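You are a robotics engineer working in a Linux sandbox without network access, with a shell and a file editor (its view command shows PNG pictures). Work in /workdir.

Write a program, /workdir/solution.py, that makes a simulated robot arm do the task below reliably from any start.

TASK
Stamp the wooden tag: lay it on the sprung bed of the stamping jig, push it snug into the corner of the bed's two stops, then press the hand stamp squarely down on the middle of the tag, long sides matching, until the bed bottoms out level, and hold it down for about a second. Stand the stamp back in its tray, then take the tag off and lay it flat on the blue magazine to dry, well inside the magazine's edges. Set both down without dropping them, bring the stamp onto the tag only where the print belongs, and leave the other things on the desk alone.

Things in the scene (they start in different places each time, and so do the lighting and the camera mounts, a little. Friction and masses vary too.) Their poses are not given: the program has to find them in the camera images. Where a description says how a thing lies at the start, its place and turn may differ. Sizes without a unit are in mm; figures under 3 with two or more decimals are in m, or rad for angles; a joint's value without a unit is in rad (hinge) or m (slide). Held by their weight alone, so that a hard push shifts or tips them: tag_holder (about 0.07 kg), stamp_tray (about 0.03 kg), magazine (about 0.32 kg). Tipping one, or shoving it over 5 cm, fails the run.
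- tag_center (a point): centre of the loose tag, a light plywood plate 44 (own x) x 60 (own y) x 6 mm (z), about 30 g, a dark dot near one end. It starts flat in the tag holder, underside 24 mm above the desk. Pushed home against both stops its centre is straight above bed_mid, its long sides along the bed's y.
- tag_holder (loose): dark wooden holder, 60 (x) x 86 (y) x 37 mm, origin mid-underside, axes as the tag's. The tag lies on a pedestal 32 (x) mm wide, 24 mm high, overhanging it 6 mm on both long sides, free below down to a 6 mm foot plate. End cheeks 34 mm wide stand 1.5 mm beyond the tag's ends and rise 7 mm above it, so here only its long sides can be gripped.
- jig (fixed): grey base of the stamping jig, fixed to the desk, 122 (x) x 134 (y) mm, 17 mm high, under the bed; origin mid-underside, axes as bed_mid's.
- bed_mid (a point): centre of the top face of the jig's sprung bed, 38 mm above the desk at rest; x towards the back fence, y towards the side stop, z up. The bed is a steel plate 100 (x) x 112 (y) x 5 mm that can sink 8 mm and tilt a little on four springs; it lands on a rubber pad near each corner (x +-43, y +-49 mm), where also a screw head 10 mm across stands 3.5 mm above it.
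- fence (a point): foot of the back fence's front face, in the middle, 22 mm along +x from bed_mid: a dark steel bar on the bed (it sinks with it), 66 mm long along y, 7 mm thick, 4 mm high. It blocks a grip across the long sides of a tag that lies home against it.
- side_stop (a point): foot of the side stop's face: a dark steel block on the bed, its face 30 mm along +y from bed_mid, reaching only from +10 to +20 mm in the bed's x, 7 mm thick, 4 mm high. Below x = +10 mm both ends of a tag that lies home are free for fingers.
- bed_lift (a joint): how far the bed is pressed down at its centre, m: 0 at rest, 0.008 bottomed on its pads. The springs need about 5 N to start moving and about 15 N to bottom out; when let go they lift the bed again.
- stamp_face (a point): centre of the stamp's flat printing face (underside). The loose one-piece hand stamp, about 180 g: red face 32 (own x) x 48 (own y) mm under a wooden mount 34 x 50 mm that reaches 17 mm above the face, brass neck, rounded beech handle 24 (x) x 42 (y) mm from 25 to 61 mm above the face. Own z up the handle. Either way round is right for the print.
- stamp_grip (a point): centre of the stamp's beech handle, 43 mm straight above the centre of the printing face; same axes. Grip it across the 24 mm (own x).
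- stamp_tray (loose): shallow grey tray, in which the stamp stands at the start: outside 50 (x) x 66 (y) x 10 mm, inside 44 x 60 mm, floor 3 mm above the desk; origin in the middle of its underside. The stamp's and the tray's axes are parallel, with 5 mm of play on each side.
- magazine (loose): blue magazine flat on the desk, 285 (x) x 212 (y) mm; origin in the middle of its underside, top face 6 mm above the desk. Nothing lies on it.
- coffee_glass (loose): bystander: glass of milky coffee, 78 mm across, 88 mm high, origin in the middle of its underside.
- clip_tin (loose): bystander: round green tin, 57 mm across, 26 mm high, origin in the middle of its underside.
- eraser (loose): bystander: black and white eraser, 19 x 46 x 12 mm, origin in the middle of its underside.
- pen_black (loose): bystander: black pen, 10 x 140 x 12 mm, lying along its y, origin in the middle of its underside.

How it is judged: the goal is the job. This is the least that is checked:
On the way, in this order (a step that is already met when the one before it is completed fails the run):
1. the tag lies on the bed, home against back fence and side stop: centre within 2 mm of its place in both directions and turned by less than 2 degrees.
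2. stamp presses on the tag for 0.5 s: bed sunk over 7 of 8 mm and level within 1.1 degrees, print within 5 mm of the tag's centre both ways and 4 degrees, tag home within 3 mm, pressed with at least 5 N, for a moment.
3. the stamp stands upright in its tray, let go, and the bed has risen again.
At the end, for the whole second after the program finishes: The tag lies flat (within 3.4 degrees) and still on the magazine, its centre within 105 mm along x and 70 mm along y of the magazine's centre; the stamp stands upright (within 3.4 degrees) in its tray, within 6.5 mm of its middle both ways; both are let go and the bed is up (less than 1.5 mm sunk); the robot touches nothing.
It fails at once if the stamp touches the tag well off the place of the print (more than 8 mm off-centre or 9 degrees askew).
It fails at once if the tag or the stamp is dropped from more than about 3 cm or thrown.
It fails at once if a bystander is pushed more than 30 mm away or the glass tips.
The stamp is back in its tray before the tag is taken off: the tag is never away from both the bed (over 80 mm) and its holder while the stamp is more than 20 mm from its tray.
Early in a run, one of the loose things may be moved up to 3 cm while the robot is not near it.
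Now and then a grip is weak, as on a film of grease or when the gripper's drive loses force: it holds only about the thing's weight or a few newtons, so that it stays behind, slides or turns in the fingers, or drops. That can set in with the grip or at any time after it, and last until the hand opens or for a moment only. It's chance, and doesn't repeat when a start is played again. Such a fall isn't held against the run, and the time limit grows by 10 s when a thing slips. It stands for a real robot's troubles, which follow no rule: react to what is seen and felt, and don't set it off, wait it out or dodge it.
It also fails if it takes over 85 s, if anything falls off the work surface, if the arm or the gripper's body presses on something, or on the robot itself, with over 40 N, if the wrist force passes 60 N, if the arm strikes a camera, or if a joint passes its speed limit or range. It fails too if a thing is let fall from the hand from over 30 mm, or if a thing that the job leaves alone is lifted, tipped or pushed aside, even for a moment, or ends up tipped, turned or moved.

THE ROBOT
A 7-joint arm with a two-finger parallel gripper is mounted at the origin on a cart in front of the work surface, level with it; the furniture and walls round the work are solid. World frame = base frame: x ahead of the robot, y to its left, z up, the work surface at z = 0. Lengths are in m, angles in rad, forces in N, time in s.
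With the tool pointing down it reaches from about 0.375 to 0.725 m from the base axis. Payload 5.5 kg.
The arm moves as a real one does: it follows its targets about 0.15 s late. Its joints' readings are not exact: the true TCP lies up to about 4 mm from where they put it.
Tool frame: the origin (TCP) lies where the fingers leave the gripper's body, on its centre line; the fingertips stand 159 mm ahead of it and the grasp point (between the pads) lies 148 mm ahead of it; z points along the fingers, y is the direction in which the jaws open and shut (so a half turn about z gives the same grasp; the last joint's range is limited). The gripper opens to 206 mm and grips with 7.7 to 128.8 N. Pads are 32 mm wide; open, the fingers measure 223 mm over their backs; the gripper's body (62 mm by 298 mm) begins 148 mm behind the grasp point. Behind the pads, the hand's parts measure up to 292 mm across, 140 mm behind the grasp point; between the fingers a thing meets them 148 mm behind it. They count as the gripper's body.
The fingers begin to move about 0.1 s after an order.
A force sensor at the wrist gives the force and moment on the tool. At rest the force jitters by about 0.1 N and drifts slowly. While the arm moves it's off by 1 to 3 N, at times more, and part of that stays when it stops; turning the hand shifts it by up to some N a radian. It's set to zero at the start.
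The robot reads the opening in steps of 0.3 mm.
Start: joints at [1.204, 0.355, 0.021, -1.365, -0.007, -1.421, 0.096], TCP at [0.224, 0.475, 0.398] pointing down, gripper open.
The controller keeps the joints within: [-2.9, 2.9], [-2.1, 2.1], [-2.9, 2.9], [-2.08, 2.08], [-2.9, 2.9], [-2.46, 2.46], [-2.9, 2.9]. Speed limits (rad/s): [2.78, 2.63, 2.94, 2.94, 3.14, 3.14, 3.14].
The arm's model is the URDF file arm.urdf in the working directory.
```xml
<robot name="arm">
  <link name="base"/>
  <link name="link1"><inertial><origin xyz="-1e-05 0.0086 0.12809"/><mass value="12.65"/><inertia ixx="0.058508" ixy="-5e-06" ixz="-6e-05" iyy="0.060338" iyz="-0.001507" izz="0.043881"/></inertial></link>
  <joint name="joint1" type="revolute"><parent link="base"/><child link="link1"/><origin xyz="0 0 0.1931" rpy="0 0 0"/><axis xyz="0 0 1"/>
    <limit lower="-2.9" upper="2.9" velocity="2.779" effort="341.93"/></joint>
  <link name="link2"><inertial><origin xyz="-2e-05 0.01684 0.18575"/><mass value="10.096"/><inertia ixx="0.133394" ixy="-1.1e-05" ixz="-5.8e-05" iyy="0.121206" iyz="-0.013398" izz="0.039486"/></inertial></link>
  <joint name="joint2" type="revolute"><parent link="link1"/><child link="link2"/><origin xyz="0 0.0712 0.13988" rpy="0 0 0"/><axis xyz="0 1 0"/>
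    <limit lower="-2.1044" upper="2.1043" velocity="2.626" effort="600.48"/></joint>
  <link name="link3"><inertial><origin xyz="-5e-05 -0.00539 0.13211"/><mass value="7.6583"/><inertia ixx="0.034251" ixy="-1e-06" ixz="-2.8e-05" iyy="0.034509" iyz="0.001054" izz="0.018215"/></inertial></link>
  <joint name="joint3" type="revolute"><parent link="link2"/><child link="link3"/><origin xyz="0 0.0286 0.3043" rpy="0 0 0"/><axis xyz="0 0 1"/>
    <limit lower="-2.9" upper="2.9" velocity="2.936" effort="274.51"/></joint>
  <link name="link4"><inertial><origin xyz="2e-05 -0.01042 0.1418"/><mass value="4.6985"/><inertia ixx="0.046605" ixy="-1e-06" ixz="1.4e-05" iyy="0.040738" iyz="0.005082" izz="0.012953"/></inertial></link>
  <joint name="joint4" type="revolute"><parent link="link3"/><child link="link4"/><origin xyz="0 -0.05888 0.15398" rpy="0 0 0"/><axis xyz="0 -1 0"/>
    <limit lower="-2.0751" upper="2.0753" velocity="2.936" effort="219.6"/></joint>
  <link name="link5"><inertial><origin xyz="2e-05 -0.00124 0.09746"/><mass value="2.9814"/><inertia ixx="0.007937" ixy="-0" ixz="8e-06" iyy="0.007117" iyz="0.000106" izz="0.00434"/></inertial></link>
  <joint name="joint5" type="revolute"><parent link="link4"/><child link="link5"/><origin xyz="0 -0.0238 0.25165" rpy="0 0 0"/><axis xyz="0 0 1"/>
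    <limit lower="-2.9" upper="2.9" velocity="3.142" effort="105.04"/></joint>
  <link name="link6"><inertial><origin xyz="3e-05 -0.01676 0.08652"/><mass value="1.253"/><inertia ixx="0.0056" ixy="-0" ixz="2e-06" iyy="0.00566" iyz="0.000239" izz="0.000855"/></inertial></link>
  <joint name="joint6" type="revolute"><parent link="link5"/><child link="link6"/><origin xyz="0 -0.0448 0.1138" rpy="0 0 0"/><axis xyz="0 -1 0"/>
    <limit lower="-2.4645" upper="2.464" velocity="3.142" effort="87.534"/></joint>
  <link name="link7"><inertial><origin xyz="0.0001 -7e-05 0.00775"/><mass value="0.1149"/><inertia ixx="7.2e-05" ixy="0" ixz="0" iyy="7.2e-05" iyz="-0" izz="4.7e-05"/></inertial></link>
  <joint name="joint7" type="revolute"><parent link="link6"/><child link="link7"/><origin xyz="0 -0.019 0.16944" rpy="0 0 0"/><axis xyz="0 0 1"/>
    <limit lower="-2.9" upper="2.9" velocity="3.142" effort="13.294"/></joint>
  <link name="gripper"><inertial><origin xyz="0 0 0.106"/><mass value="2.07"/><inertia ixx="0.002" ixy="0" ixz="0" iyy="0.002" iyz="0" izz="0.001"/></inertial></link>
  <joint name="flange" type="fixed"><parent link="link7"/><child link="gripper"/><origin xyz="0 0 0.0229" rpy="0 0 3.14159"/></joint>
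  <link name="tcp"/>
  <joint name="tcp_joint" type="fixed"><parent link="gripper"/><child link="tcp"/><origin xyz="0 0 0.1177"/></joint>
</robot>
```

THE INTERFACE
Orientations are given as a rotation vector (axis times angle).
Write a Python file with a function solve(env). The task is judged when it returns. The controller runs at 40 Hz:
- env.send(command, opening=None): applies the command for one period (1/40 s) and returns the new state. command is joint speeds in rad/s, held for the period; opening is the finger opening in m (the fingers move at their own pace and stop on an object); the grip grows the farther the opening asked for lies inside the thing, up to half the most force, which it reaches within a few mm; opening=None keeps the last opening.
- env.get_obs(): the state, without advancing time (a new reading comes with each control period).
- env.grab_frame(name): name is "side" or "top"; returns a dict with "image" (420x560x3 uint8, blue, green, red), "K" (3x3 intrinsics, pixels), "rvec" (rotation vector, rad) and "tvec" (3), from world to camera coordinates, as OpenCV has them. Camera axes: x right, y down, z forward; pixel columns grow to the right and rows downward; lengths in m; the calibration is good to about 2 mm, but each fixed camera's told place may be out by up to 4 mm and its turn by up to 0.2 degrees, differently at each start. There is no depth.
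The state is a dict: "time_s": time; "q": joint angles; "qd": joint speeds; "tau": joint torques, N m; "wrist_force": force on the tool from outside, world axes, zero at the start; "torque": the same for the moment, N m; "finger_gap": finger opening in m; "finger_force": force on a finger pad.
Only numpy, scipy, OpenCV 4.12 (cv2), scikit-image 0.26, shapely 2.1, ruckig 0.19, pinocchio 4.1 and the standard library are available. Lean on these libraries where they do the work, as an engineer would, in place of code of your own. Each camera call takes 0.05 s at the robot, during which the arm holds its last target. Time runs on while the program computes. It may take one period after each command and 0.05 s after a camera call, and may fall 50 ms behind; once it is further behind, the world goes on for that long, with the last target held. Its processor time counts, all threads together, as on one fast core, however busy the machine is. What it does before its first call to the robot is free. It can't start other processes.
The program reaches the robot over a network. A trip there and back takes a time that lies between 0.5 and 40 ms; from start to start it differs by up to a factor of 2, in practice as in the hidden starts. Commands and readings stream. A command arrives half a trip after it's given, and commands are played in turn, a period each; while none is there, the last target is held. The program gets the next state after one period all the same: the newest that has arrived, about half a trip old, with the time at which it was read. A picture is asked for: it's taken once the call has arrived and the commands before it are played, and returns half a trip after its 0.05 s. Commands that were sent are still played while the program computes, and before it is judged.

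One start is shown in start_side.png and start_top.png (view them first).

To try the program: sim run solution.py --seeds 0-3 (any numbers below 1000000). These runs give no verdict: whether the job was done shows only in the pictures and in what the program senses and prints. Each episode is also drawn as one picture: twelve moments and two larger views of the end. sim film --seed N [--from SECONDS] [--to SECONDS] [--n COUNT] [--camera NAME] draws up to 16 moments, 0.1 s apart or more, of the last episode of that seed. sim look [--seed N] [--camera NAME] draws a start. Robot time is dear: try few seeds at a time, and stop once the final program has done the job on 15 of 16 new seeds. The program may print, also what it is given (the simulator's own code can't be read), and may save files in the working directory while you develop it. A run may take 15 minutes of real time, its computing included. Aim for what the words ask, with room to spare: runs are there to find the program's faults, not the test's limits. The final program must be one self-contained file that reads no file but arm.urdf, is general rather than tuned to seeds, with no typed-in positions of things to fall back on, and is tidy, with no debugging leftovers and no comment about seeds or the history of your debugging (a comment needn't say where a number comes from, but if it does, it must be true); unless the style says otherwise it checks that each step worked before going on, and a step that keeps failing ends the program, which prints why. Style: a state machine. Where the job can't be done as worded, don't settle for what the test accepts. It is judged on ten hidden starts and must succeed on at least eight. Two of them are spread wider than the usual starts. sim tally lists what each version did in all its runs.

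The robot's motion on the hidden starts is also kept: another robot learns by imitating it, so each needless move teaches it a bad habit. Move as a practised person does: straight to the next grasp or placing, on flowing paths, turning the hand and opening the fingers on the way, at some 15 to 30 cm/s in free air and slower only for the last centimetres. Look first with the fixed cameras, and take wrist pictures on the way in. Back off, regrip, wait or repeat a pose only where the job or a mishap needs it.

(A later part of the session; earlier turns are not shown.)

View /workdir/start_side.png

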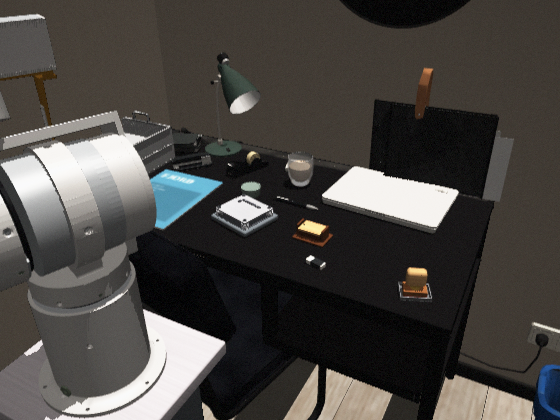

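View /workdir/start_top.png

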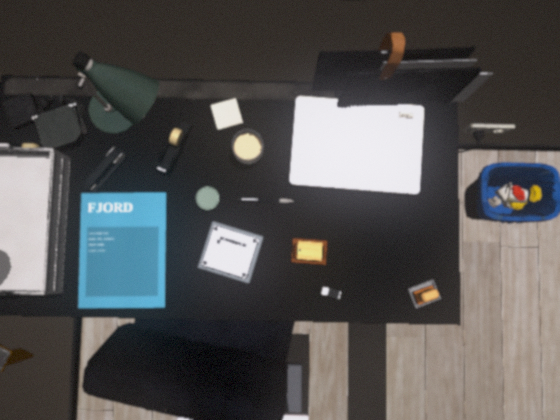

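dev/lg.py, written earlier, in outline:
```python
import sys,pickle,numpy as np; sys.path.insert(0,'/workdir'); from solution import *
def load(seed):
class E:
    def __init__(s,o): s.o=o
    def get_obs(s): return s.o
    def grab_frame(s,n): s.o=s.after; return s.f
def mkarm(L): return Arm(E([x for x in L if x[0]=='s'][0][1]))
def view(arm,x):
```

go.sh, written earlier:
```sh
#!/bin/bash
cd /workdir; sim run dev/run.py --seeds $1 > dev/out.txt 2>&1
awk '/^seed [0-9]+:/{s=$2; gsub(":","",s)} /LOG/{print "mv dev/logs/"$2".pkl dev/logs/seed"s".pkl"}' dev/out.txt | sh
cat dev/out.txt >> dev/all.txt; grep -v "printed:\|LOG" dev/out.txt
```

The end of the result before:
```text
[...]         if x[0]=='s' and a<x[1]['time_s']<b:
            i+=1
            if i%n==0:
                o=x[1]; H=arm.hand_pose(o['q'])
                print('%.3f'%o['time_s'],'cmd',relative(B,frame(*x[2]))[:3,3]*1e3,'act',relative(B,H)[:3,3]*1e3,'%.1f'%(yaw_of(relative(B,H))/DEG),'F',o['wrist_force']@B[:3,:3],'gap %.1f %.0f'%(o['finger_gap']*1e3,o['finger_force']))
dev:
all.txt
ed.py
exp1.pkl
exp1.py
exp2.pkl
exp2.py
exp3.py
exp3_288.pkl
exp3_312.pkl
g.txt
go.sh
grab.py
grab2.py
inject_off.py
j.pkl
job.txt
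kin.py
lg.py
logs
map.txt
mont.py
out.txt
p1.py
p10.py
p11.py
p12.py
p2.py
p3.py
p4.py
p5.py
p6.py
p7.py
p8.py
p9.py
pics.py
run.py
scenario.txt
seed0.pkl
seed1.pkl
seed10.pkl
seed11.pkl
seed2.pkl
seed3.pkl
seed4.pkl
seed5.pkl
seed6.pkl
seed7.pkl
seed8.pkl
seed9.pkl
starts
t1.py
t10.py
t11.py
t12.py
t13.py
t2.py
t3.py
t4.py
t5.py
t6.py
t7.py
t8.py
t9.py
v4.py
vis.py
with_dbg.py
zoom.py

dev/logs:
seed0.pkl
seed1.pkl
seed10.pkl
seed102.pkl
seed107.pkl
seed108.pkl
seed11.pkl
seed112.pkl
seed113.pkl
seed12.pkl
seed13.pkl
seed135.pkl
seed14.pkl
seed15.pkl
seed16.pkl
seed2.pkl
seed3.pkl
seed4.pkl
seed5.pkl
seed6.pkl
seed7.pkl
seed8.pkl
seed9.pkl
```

```bash
cd /workdir && sim film --seed 203 --from 0.5 --to 5 --n 12 --camera top; cat dev/exp3.py; bash dev/go.sh 202 | head -20; python3 dev/lg.py 202 12.9 13.9 1
```

```text
picture: /workdir/pics/part_5_203.png
import sys,pickle,numpy as np
sys.path.insert(0,'/workdir')
import importlib.util
spec=importlib.util.spec_from_file_location('solution','/workdir/solution.py'); S=importlib.util.module_from_spec(spec); spec.loader.exec_module(S)
np.set_printoptions(precision=1,suppress=True); MM=1e-3
def solve(env):
    j=S.Job(env); a=j.arm; sc=j.scene; pics=[]
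    def look(tag):
        t=j.look('top'); s=j.look('side',at='magazine'); ok=sc.spot_magazine(t); M=sc.pose['magazine']; sc.check_magazine_lies_flat(s)
        print(tag,ok,M[:3,3]*1e3,'yaw %.1f tilt %.1f'%(S.yaw_of(M)/S.DEG,S.tilt_of(sc.pose['magazine'])/S.DEG)); pics.append((t.sharp.astype('u1'),s.sharp.astype('u1'))); pickle.dump(pics,open('/workdir/dev/exp3_%d.pkl'%(y0*1e3),'wb')); return M
    j.survey(); y0=sc.pose['magazine'][1,3]; print(sc.pose['magazine'][:3,3]*1e3); a.opening=0.004
    def go(x,y,z): h=S.frame(x,y,z,np.pi/2); g=a.nearest([h,h@S.HALF_TURN]); a.cross(g,z,a.goal[2]+.02); a.run(limit=20)
    go(.5,-.15,.08); a.wait(.3); M=look('start')
    p=M[:2,3]+[.1425+.016+.016,-.03]; go(*p,.06)
    a.add(S.Stroke(S.vertical(.009-a.goal[2]),.1)); a.ease_in(); a.wait(.2); F0=a.state['wrist_force'].copy(); x0=a.hand[:3,3].copy(); print(x0*1e3)
    for i in range(240):
        F=a.state['wrist_force']-F0
        if i%6==0: print(i,(a.target[:3]-x0)*1e3,(a.hand[:3,3]-x0)*1e3,F)
        if np.linalg.norm(F)>38 or a.hand[0,3]-x0[0]<-.05: break
        a.slide([-.012,0,-.005*(a.hand[0,3]-x0[0]<-.003 and a.target[2]>.0012)])
    print('end',(a.hand[:3,3]-x0)*1e3,F); a.give_way(); a.add(S.Stroke(np.array([.006,0,0,0,0]),.05)); a.run(limit=99); a.add(S.Stroke(S.vertical(.05),.1)); a.run(limit=99); go(.5,-.15,.08); look('after')
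seed 202: ran (30.51 s, 0.17 s of it while the program computed)
  peaks (forces smoothed over 0.04 s; joint_speed as a share of its limit): {'wrist_N': 33.22, 'joint_speed': 0.56}
      0.0 s  survey
      0.1 s  pick_tag
      4.3 s  lay_tag
      6.8 s  push_home
     10.6 s  pick_stamp
     12.8 s    tag seen (-0.3, -0.0) mm and -0.6 deg from home
     13.1 s  press
     13.3 s    the hand ran into something
     13.3 s  press
     17.5 s    pressed with 30 N, 7.7 mm deep
     18.0 s  return_stamp
     21.3 s  pick_tag
     23.6 s    stamp seen (0.2, -1.0) mm from the tray's middle
     23.9 s  set_out_tag
     24.3 s    the grip on the tag has gone weak
     24.3 s  pick_tag
     24.8 s    stamp seen (0.2, 0.8) mm from the tray's middle
     25.0 s  set_out_tag
12.925 cmd [ 584.6 -175.8   34.6] act [ 585.4 -176.3   35.5] -3.5 F [-0.7  0.  -0.3] gap 46.3 0
12.950 cmd [ 584.6 -175.8   34.6] act [ 585.3 -176.3   35.4] -3.5 F [-0.7  0.1 -0.3] gap 42.4 0
12.975 cmd [ 584.6 -175.8   34.6] act [ 585.3 -176.3   35.4] -3.5 F [-0.5  0.3 -0.3] gap 37.7 0
13.000 cmd [ 584.6 -175.8   34.6] act [ 585.3 -176.3   35.3] -3.5 F [-0.5  0.1 -0.2] gap 32.1 0
13.025 cmd [ 584.6 -175.8   34.6] act [ 585.2 -176.3   35.3] -3.5 F [-0.7  0.1 -0.1] gap 26.6 0
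13.050 cmd [ 584.6 -175.8   34.6] act [ 585.2 -176.3   35.3] -3.5 F [-1.1  0.3  0.4] gap 23.8 65
13.075 cmd [ 584.6 -175.8   34.6] act [ 585.3 -176.3   35.3] -3.5 F [-1.2  0.4  3.8] gap 23.8 64
    ## press
13.100 cmd [ 584.7 -175.8   34.6] act [ 585.3 -176.3   35.3] -3.5 F [-1.2  0.5  3.5] gap 23.8 64
13.125 cmd [ 584.7 -175.8   34.6] act [ 585.3 -176.3   35.3] -3.5 F [-1.2  0.5  3.6] gap 23.8 64
13.150 cmd [ 585.  -175.9   34.6] act [ 585.2 -176.3   35.3] -3.5 F [-1.2  0.5  3.6] gap 23.8 64
13.175 cmd [ 585.3 -176.    34.6] act [ 585.2 -176.3   35.3] -3.5 F [-1.1  0.5  3.5] gap 23.8 64
13.200 cmd [ 585.7 -176.1   34.7] act [ 585.2 -176.3   35.3] -3.5 F [-1.1  0.6  3.6] gap 23.8 64
13.225 cmd [ 586.1 -176.2   34.8] act [ 585.2 -176.3   35.3] -3.5 F [-1.9  1.1  9.9] gap 23.8 64
13.250 cmd [ 586.4 -176.3   35.2] act [ 585.2 -176.3   35.2] -3.5 F [-3.4  2.6 22.8] gap 23.8 64
13.275 cmd [ 586.5 -176.3   35.9] act [ 585.3 -176.3   35.2] -3.5 F [-4.9  3.9 35.1] gap 23.8 64
13.300 cmd [ 585.7 -176.3   35.4] act [ 585.3 -176.3   35.2] -3.5 F [-7.6  5.  38.4] gap 23.8 64
13.325 cmd [ 585.3 -176.3   35.2] act [ 585.3 -176.3   35.2] -3.5 F [-11.1   5.2  31.9] gap 23.8 64
    ##   the hand ran into something
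    ## press
13.350 cmd [ 585.3 -176.3   35.2] act [ 585.5 -176.4   35.2] -3.5 F [-5.4  2.4 19.5] gap 23.8 64
13.375 cmd [ 585.3 -176.3   35.3] act [ 585.5 -176.4   35.2] -3.5 F [-5.9  3.7 22.8] gap 23.8 64
13.400 cmd [ 585.3 -176.3   35.5] act [ 585.5 -176.4   35.2] -3.5 F [-5.9  4.2 23. ] gap 23.8 64
13.425 cmd [ 585.3 -176.3   36. ] act [ 585.5 -176.4   35.2] -3.5 F [-5.9  4.3 23.2] gap 23.8 64
13.450 cmd [ 585.3 -176.3   36.8] act [ 585.5 -176.4   35.3] -3.5 F [-5.8  4.2 23. ] gap 23.8 64
13.475 cmd [ 585.3 -176.3   38. ] act [ 585.5 -176.4   35.2] -3.5 F [-5.9  4.2 23.1] gap 23.8 64
13.500 cmd [ 585.3 -176.3   39.7] act [ 585.5 -176.4   35.2] -3.5 F [-5.9  4.2 23.1] gap 23.8 64
13.525 cmd [ 585.3 -176.3   41.8] act [ 585.5 -176.4   35.2] -3.5 F [-5.9  4.2 23.1] gap 23.8 64
13.550 cmd [ 585.3 -176.3   44.5] act [ 585.5 -176.4   35.3] -3.5 F [-1.3  2.5 16.5] gap 23.8 64
13.575 cmd [ 585.3 -176.3   47.6] act [ 585.4 -176.4   35.3] -3.5 F [ 1.3 -0.   0.9] gap 23.8 64
13.600 cmd [ 585.3 -176.3   51.1] act [ 585.  -176.3   35.4] -3.5 F [ 0.3 -0.  -2.4] gap 23.8 64
13.625 cmd [ 585.3 -176.3   55. ] act [ 584.1 -176.1   35.7] -3.5 F [ 0.2  0.3 -3.5] gap 23.8 64
13.650 cmd [ 585.2 -176.2   59.2] act [ 583.  -176.    36.5] -3.5 F [ 0.1  0.  -3.9] gap 23.8 64
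13.675 cmd [ 585.  -176.    63.6] act [ 581.8 -175.7   38. ] -3.5 F [-0.8  0.3 -4.9] gap 23.8 64
13.700 cmd [ 584.6 -175.6   68. ] act [ 580.8 -175.6   40.1] -3.5 F [-1.3  0.7 -3.7] gap 23.8 64
13.725 cmd [ 583.9 -175.    72.5] act [ 580.3 -175.5   43. ] -3.5 F [-1.1  0.9 -4.2] gap 23.8 64
13.750 cmd [ 583.  -174.2   76.9] act [ 580.3 -175.6   46.7] -3.5 F [-1.1  0.4 -3.9] gap 23.8 64
13.775 cmd [ 581.7 -173.    81.3] act [ 580.6 -175.7   51. ] -3.5 F [-1.3 -0.  -3.7] gap 23.8 64
13.800 cmd [ 580.  -171.4   85.4] act [ 581.3 -175.9   55.8] -3.4 F [-0.8  0.1 -3.1] gap 23.8 64
13.825 cmd [ 578.  -169.5   89.2] act [ 582.  -176.1   60.7] -3.4 F [ 0.1 -1.1 -2.3] gap 23.8 64
13.850 cmd [ 575.6 -167.3   92.7] act [ 582.5 -176.3   65.8] -3.4 F [ 1.7  0.  -1. ] gap 23.8 64
13.875 cmd [ 572.8 -164.8   95.7] act [ 582.6 -176.4   70.8] -3.4 F [ 2.2 -0.  -1.1] gap 23.8 64
```

```bash
cd /workdir && cat > dev/jt.py <<'EOF'
import sys; sys.path.insert(0,'/workdir/dev')
from lg import *
L=load(sys.argv[1]); a,b=float(sys.argv[2]),float(sys.argv[3])
arm=mkarm(L); J=arm.joints.copy(); q0=None
for x in L:
    if x[0]=='m' and a<x[1]<b: print('  ##',x[2])
    if x[0]=='s':
        J=arm.solve_joints(x[2],J); o=x[1]
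        if a<o['time_s']<b:
            H=arm.hand_pose(o['q'])
            if q0 is None: q0=o['q'].copy(); H0=H; u=H[:2,3]/np.hypot(*H[:2,3])
            d=H[:3,3]-H0[:3,3]; c=x[2][:3]-H0[:3,3]
            print('%.3f'%o['time_s'],'cmd',(J-q0)[[1,3,5]]*1e3,'act',(o['q']-q0)[[1,3,5]]*1e3,'cmd r,z %.1f %.1f act r,z %.1f %.1f'%(c[:2]@u*1e3,c[2]*1e3,d[:2]@u*1e3,d[2]*1e3),'F',o['wrist_force'])
EOF
python3 dev/jt.py 202 4.2 5.0; echo; python3 dev/jt.py 202 17.4 18.5; echo;python3 dev/jt.py 202 13.05 13.9
```

View /workdir/pics/part_5_203.png

```text
4.217 cmd [ 1.2 -1.6  0.4] act [0. 0. 0.] cmd r,z -1.3 -1.1 act r,z 0.0 0.0 F [-1.3 -1.  -0. ]
4.242 cmd [ 1.2 -1.6  0.4] act [0.1 0.  0.1] cmd r,z -1.3 -1.1 act r,z 0.0 -0.1 F [-1.2 -0.9 -0.1]
4.267 cmd [ 1.2 -1.6  0.4] act [0.2 0.  0.2] cmd r,z -1.3 -1.1 act r,z 0.0 -0.1 F [-1.4 -1.1  0.1]
4.292 cmd [ 1.2 -1.6  0.4] act [0.3 0.1 0.2] cmd r,z -1.3 -1.1 act r,z 0.1 -0.1 F [-1.7 -0.8  3.8]
4.317 cmd [ 1.2 -1.6  0.4] act [0.3 0.1 0.2] cmd r,z -1.3 -1.1 act r,z 0.0 -0.1 F [-2.  -0.4  6.4]
  ## lay_tag
4.342 cmd [ 1.2 -1.6  0.4] act [0.3 0.1 0.2] cmd r,z -1.3 -1.1 act r,z 0.0 -0.1 F [-1.9 -0.3  6.2]
4.367 cmd [ 1.4 -1.3  0.2] act [0.3 0.1 0.2] cmd r,z -1.2 -1.1 act r,z 0.0 -0.2 F [-1.9 -0.4  6.2]
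4.392 cmd [ 1.8 -0.5 -0.2] act [0.3 0.1 0.2] cmd r,z -0.9 -1.1 act r,z 0.0 -0.1 F [-1.9 -0.4  6.1]
4.417 cmd [ 2.5  0.8 -0.8] act [0.3 0.1 0.2] cmd r,z -0.6 -1.1 act r,z 0.0 -0.1 F [-1.9 -0.4  6.1]
4.442 cmd [ 3.1  2.2 -1.5] act [0.3 0.1 0.2] cmd r,z -0.2 -1.1 act r,z 0.0 -0.2 F [-2.  -0.4  6.1]
4.467 cmd [ 3.6  3.8 -2.6] act [0.3 0.1 0.2] cmd r,z 0.2 -0.9 act r,z 0.0 -0.2 F [-2.1 -0.1  8.1]
4.492 cmd [ 3.6  5.1 -3.9] act [0.5 0.1 0.1] cmd r,z 0.5 -0.5 act r,z -0.0 -0.2 F [-2.8  1.2 17.5]
4.517 cmd [ 3.   6.2 -5.7] act [0.5 0.2 0.1] cmd r,z 0.7 0.2 act r,z 0.0 -0.2 F [-3.5  2.6 29. ]
4.542 cmd [ 1.7  7.3 -8. ] act [0.6 0.2 0.1] cmd r,z 0.7 1.2 act r,z 0.0 -0.3 F [-4.1  3.6 36.6]
4.567 cmd [ -0.2   8.8 -11.4] act [0.6 0.3 0.1] cmd r,z 0.7 2.7 act r,z 0.0 -0.3 F [-7.2  5.2 34.5]
4.592 cmd [ -2.7  10.7 -15.8] act [0.7 0.5 0.1] cmd r,z 0.7 4.6 act r,z 0.2 -0.2 F [-5.3  1.5 19.6]
4.617 cmd [ -5.7  13.1 -21.3] act [0.7 0.8 0.2] cmd r,z 0.7 7.1 act r,z 0.4 -0.1 F [-2.3 -0.8  2.2]
4.642 cmd [ -9.2  15.9 -27.6] act [0.7 1.4 0. ] cmd r,z 0.7 9.9 act r,z 0.7 -0.0 F [-0.9 -1.1 -0.2]
4.667 cmd [-13.1  19.1 -34.7] act [ 0.8  2.1 -1.3] cmd r,z 0.7 13.0 act r,z 0.6 0.2 F [-0.8 -1.4 -0.4]
4.692 cmd [-17.2  22.6 -42.3] act [ 0.7  3.2 -4.3] cmd r,z 0.7 16.3 act r,z -0.0 0.5 F [-0.2 -1.4 -0.6]
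4.717 cmd [-21.5  26.3 -50.2] act [ 0.5  4.8 -8.9] cmd r,z 0.7 19.8 act r,z -1.0 1.1 F [-1.2 -1.4 -2.2]
4.742 cmd [-25.9  29.8 -58.1] act [ -0.3   7.  -14.8] cmd r,z 0.6 23.4 act r,z -2.0 2.2 F [-1.2 -1.1 -2.2]
4.767 cmd [-30.5  33.  -65.9] act [ -2.    9.7 -21.6] cmd r,z 0.4 26.9 act r,z -2.9 4.0 F [-1.5 -1.3 -2.5]
4.792 cmd [-35.3  35.6 -73.3] act [ -4.4  12.9 -28.9] cmd r,z -0.0 30.4 act r,z -3.4 6.3 F [-1.3 -0.7 -2.3]
4.817 cmd [-40.2  37.4 -80. ] act [ -7.7  16.6 -36.4] cmd r,z -0.6 33.7 act r,z -3.4 9.3 F [-1.4 -0.3 -2.3]
4.842 cmd [-45.3  38.  -85.7] act [-11.8  20.6 -44. ] cmd r,z -1.5 36.7 act r,z -3.1 12.7 F [-1.2 -0.5 -1.6]
4.867 cmd [-50.7  37.3 -90.3] act [-16.6  24.7 -51.6] cmd r,z -2.7 39.5 act r,z -2.4 16.7 F [-1.3 -0.3 -1.7]
4.892 cmd [-56.1  35.1 -93.5] act [-21.9  28.7 -58.9] cmd r,z -4.2 41.8 act r,z -1.6 20.8 F [-0.8 -1.5 -1.4]
4.917 cmd [-61.6  31.3 -95.3] act [-27.6  32.2 -65.7] cmd r,z -6.0 43.7 act r,z -0.8 25.1 F [ 0.1 -0.6 -0.2]
4.942 cmd [-67.1  26.  -95.4] act [-33.6  35.1 -72. ] cmd r,z -8.1 45.0 act r,z -0.1 29.3 F [-0.8 -2.4 -0.1]
4.967 cmd [-72.7  19.3 -94.2] act [-39.8  36.9 -77.5] cmd r,z -10.6 46.0 act r,z 0.3 33.4 F [-0.7 -3.   0.7]
4.992 cmd [-78.4  11.2 -91.8] act [-46.   37.5 -81.9] cmd r,z -13.4 46.6 act r,z 0.3 37.1 F [-1.3 -3.3  1.2]

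17.425 cmd [ 1.7 -2.7  2.2] act [0. 0. 0.] cmd r,z -1.2 -1.6 act r,z 0.0 0.0 F [-6.6 -3.1 28.3]
17.450 cmd [ 1.7 -2.7  2.2] act [-0.  0. -0.] cmd r,z -1.2 -1.6 act r,z -0.0 0.0 F [-6.6 -3.1 28.3]
17.475 cmd [ 1.7 -2.7  2.2] act [-0.  0. -0.] cmd r,z -1.2 -1.6 act r,z 0.0 0.0 F [-6.6 -3.1 28.2]
  ##   pressed with 30 N, 7.7 mm deep
17.600 cmd [ 1.7 -2.7  2.2] act [0. 0. 0.] cmd r,z -1.2 -1.6 act r,z 0.0 0.0 F [-6.6 -3.1 28.2]
17.625 cmd [ 1.7 -2.3  1.8] act [0. 0. 0.] cmd r,z -1.1 -1.5 act r,z 0.0 0.0 F [-6.6 -3.1 28.3]
17.650 cmd [ 1.8 -1.3  0.9] act [-0.  0. -0.] cmd r,z -0.9 -1.3 act r,z 0.0 0.0 F [-6.6 -3.1 28.3]
17.675 cmd [ 1.8  0.4 -0.7] act [-0.  0. -0.] cmd r,z -0.5 -0.8 act r,z 0.0 0.0 F [-6.6 -3.  28.3]
17.700 cmd [ 1.6  2.5 -3.1] act [-0.  0.  0.] cmd r,z -0.1 -0.1 act r,z 0.0 0.0 F [-6.6 -3.1 28.3]
17.725 cmd [ 1.1  4.8 -5.8] act [-0. -0. -0.] cmd r,z 0.3 0.8 act r,z -0.0 0.0 F [-6.6 -3.1 28.3]
17.750 cmd [ 0.4  6.9 -8.7] act [-0.  0.  0.] cmd r,z 0.6 1.8 act r,z 0.0 0.0 F [-6.6 -3.  28.2]
17.775 cmd [ -0.7   8.6 -11.5] act [ 0. -0. -0.] cmd r,z 0.7 2.8 act r,z -0.0 -0.0 F [-6.6 -3.1 28.3]
17.800 cmd [ -2.   10.  -14.1] act [-0.  0. -0.] cmd r,z 0.8 3.8 act r,z 0.0 0.0 F [-6.6 -3.  28.2]
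17.825 cmd [ -3.3  11.3 -16.7] act [-0.   0.1 -0. ] cmd r,z 0.8 4.8 act r,z 0.1 0.0 F [-6.1 -2.8 22.6]
17.850 cmd [ -4.7  12.6 -19.4] act [-0.   0.5 -0.4] cmd r,z 0.8 5.8 act r,z 0.1 0.1 F [-4.2 -1.  14.1]
17.875 cmd [ -6.   13.9 -22. ] act [ 0.   1.2 -1.6] cmd r,z 0.8 6.8 act r,z 0.1 0.3 F [-2.3 -0.4 12.1]
17.900 cmd [ -7.3  15.2 -24.6] act [ 0.   2.2 -3.1] cmd r,z 0.8 7.8 act r,z 0.0 0.6 F [-0.8 -0.4 11.9]
17.925 cmd [ -8.6  16.5 -27.2] act [ 0.   3.5 -5. ] cmd r,z 0.8 8.8 act r,z 0.1 1.0 F [-0.3 -0.4 11.4]
17.950 cmd [ -9.9  17.8 -29.8] act [ 0.   5.1 -7.3] cmd r,z 0.8 9.8 act r,z 0.1 1.5 F [-0.1 -0.2 10.9]
17.975 cmd [-11.1  19.1 -32.4] act [-0.   6.7 -9.6] cmd r,z 0.8 10.8 act r,z 0.1 2.0 F [ 0.4 -0.1 10.1]
  ## return_stamp
18.000 cmd [-12.3  20.2 -34.7] act [ -0.2   8.4 -12.2] cmd r,z 0.8 11.7 act r,z 0.1 2.6 F [0.2 0.5 9.4]
18.025 cmd [-13.3  21.3 -36.7] act [ -0.6  10.  -14.7] cmd r,z 0.8 12.4 act r,z 0.2 3.2 F [0.2 0.6 8. ]
18.050 cmd [-14.1  22.2 -38.4] act [ -1.3  11.6 -17.3] cmd r,z 0.8 13.1 act r,z 0.2 4.0 F [0.1 0.5 7.3]
18.075 cmd [-15.   23.1 -40.2] act [ -2.1  13.  -19.8] cmd r,z 0.8 13.8 act r,z 0.2 4.8 F [-0.3 -0.1  6.7]
18.100 cmd [-16.1  24.2 -42.5] act [ -3.1  14.2 -22.2] cmd r,z 0.8 14.6 act r,z 0.2 5.6 F [-0.3 -1.1  5.6]
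18.125 cmd [-17.6  25.8 -45.6] act [ -4.1  15.3 -24.5] cmd r,z 0.8 15.8 act r,z 0.2 6.4 F [-0.1 -1.2  4.5]
18.150 cmd [-19.5  27.9 -49.6] act [ -5.3  16.4 -26.6] cmd r,z 0.8 17.4 act r,z 0.2 7.3 F [ 0.  -1.2  3.3]
18.175 cmd [-21.8  30.4 -54.4] act [ -6.3  17.4 -28.8] cmd r,z 0.8 19.2 act r,z 0.1 8.1 F [ 0.4 -0.5  2.3]
18.200 cmd [-24.2  33.3 -59.7] act [ -7.6  18.3 -31.6] cmd r,z 0.8 21.2 act r,z -0.2 8.9 F [-0.5 -0.3 -2. ]
18.225 cmd [-26.6  36.7 -65.5] act [ -8.9  19.5 -35.2] cmd r,z 1.0 23.3 act r,z -0.8 9.9 F [-0.2 -0.2 -2.4]
18.250 cmd [-28.7  40.7 -71.5] act [-10.7  21.  -39.5] cmd r,z 1.3 25.5 act r,z -1.4 11.1 F [-1.  -0.2 -2.9]
18.275 cmd [-30.3  45.3 -77.7] act [-12.6  22.8 -44.4] cmd r,z 1.8 27.7 act r,z -1.9 12.6 F [-1.8 -0.1 -3.2]
18.300 cmd [-31.2  50.6 -83.9] act [-15.   25.3 -49.6] cmd r,z 2.6 29.7 act r,z -2.2 14.4 F [-1.6  0.1 -3.3]
18.325 cmd [-31.1  56.6 -89.9] act [-17.5  28.2 -55.1] cmd r,z 3.8 31.6 act r,z -2.1 16.5 F [-2.7  0.5 -2.8]
18.350 cmd [-30.   63.5 -95.6] act [-20.1  31.8 -60.9] cmd r,z 5.4 33.2 act r,z -1.8 18.8 F [-2.   0.4 -2.9]
18.375 cmd [ -27.7   71.  -100.9] act [-22.7  36.1 -66.8] cmd r,z 7.4 34.4 act r,z -1.0 21.3 F [-2.3  0.5 -2.1]
18.400 cmd [ -24.1   79.2 -105.5] act [-25.1  41.  -72.8] cmd r,z 9.7 35.3 act r,z 0.0 23.9 F [-2.3  1.  -1.7]
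18.425 cmd [ -19.3   88.2 -109.7] act [-26.9  46.6 -78.8] cmd r,z 12.5 35.8 act r,z 1.4 26.5 F [-2.6  1.7 -1.6]
18.450 cmd [ -13.5   98.  -113.7] act [-28.1  52.9 -84.5] cmd r,z 15.7 36.1 act r,z 3.2 29.0 F [-2.   2.3 -1.5]
18.475 cmd [  -6.6  108.9 -117.7] act [-28.3  59.9 -90.1] cmd r,z 19.3 36.2 act r,z 5.3 31.2 F [-1.2  1.7 -2.4]

13.075 cmd [ 0.5 -1.   0.1] act [0. 0. 0.] cmd r,z -0.7 -0.7 act r,z 0.0 0.0 F [-1.2  0.4  3.8]
  ## press
13.100 cmd [ 0.6 -0.9  0. ] act [-0. -0. -0.] cmd r,z -0.7 -0.7 act r,z -0.0 0.0 F [-1.2  0.5  3.5]
13.125 cmd [ 0.7 -0.6 -0.1] act [-0. -0.  0.] cmd r,z -0.6 -0.7 act r,z -0.0 0.0 F [-1.2  0.5  3.6]
13.150 cmd [ 1.2  0.3 -0.5] act [-0. -0.  0.] cmd r,z -0.4 -0.7 act r,z -0.0 0.0 F [-1.2  0.5  3.6]
13.175 cmd [ 1.9  1.7 -1.2] act [-0. -0.  0.] cmd r,z -0.0 -0.7 act r,z -0.0 0.0 F [-1.1  0.5  3.5]
13.200 cmd [ 2.7  3.3 -2.1] act [ 0.  -0.1 -0. ] cmd r,z 0.4 -0.6 act r,z -0.1 -0.0 F [-1.1  0.6  3.6]
13.225 cmd [ 3.2  4.9 -3.2] act [ 0. -0. -0.] cmd r,z 0.8 -0.4 act r,z -0.0 -0.0 F [-1.9  1.1  9.9]
13.250 cmd [ 3.4  6.4 -4.5] act [ 0.1  0.1 -0.1] cmd r,z 1.1 -0.1 act r,z -0.0 -0.1 F [-3.4  2.6 22.8]
13.275 cmd [ 2.9  7.7 -6.2] act [ 0.2  0.2 -0. ] cmd r,z 1.2 0.6 act r,z 0.0 -0.1 F [-4.9  3.9 35.1]
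13.300 cmd [ 1.8  4.  -3.6] act [ 0.3  0.2 -0.1] cmd r,z 0.4 0.1 act r,z 0.0 -0.1 F [-7.6  5.  38.4]
13.325 cmd [ 1.3  2.4 -2.5] act [ 0.3  0.4 -0.2] cmd r,z 0.0 -0.1 act r,z 0.0 -0.1 F [-11.1   5.2  31.9]
  ##   the hand ran into something
  ## press
13.350 cmd [ 1.3  2.4 -2.6] act [ 0.4  0.6 -0.1] cmd r,z 0.0 -0.1 act r,z 0.2 -0.0 F [-5.4  2.4 19.5]
13.375 cmd [ 1.2  2.5 -2.8] act [ 0.5  0.7 -0.1] cmd r,z 0.0 0.0 act r,z 0.3 -0.1 F [-5.9  3.7 22.8]
13.400 cmd [ 1.   2.8 -3.3] act [ 0.5  0.7 -0.1] cmd r,z 0.0 0.3 act r,z 0.3 -0.1 F [-5.9  4.2 23. ]
13.425 cmd [ 0.4  3.3 -4.3] act [ 0.5  0.7 -0.1] cmd r,z 0.0 0.7 act r,z 0.3 -0.0 F [-5.9  4.3 23.2]
13.450 cmd [-0.4  4.1 -6. ] act [ 0.4  0.7 -0.1] cmd r,z 0.0 1.5 act r,z 0.3 -0.0 F [-5.8  4.2 23. ]
13.475 cmd [-1.7  5.4 -8.6] act [ 0.5  0.7 -0.1] cmd r,z 0.0 2.7 act r,z 0.3 -0.1 F [-5.9  4.2 23.1]
13.500 cmd [ -3.5   7.2 -12.1] act [ 0.4  0.7 -0.1] cmd r,z 0.0 4.4 act r,z 0.3 -0.0 F [-5.9  4.2 23.1]
13.525 cmd [ -5.8   9.5 -16.8] act [ 0.5  0.7 -0.1] cmd r,z 0.0 6.5 act r,z 0.3 -0.0 F [-5.9  4.2 23.1]
13.550 cmd [ -8.7  12.4 -22.5] act [ 0.5  0.8 -0.3] cmd r,z 0.0 9.2 act r,z 0.2 -0.0 F [-1.3  2.5 16.5]
13.575 cmd [-12.   15.9 -29.3] act [ 0.5  0.9 -0.7] cmd r,z 0.0 12.3 act r,z 0.2 -0.0 F [ 1.3 -0.   0.9]
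13.600 cmd [-15.7  19.9 -37. ] act [ 0.6  1.4 -2.2] cmd r,z 0.0 15.9 act r,z -0.3 0.1 F [ 0.3 -0.  -2.4]
13.625 cmd [-19.7  24.3 -45.5] act [ 0.4  2.2 -5.2] cmd r,z -0.0 19.8 act r,z -1.1 0.5 F [ 0.2  0.3 -3.5]
13.650 cmd [-24.2  28.8 -54.5] act [ -0.1   3.6 -10. ] cmd r,z -0.1 23.9 act r,z -2.3 1.2 F [ 0.1  0.  -3.9]
13.675 cmd [-29.   33.1 -63.6] act [ -1.4   5.7 -16.2] cmd r,z -0.4 28.3 act r,z -3.5 2.7 F [-0.8  0.3 -4.9]
13.700 cmd [-34.4  36.8 -72.6] act [ -3.4   8.5 -23.5] cmd r,z -0.9 32.7 act r,z -4.4 4.8 F [-1.3  0.7 -3.7]
13.725 cmd [-40.3  39.5 -81.3] act [ -6.3  12.2 -31.4] cmd r,z -1.7 37.2 act r,z -5.0 7.7 F [-1.1  0.9 -4.2]
13.750 cmd [-46.8  41.  -89.2] act [-10.   16.5 -39.8] cmd r,z -2.8 41.7 act r,z -5.0 11.4 F [-1.1  0.4 -3.9]
13.775 cmd [-54.1  40.8 -96.3] act [-14.5  21.3 -48.2] cmd r,z -4.4 46.0 act r,z -4.6 15.7 F [-1.3 -0.  -3.7]
13.800 cmd [ -62.    38.8 -102.2] act [-19.8  26.2 -56.5] cmd r,z -6.4 50.1 act r,z -3.9 20.5 F [-0.8  0.1 -3.1]
13.825 cmd [ -70.5   34.9 -106.8] act [-25.5  30.7 -64.4] cmd r,z -8.9 53.9 act r,z -3.2 25.5 F [ 0.1 -1.1 -2.3]
13.850 cmd [ -79.6   29.  -110. ] act [-31.8  34.5 -71.9] cmd r,z -11.9 57.4 act r,z -2.6 30.5 F [ 1.7  0.  -1. ]
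13.875 cmd [ -89.1   21.  -111.6] act [-38.6  37.2 -79.1] cmd r,z -15.3 60.4 act r,z -2.5 35.6 F [ 2.2 -0.  -1.1]
```

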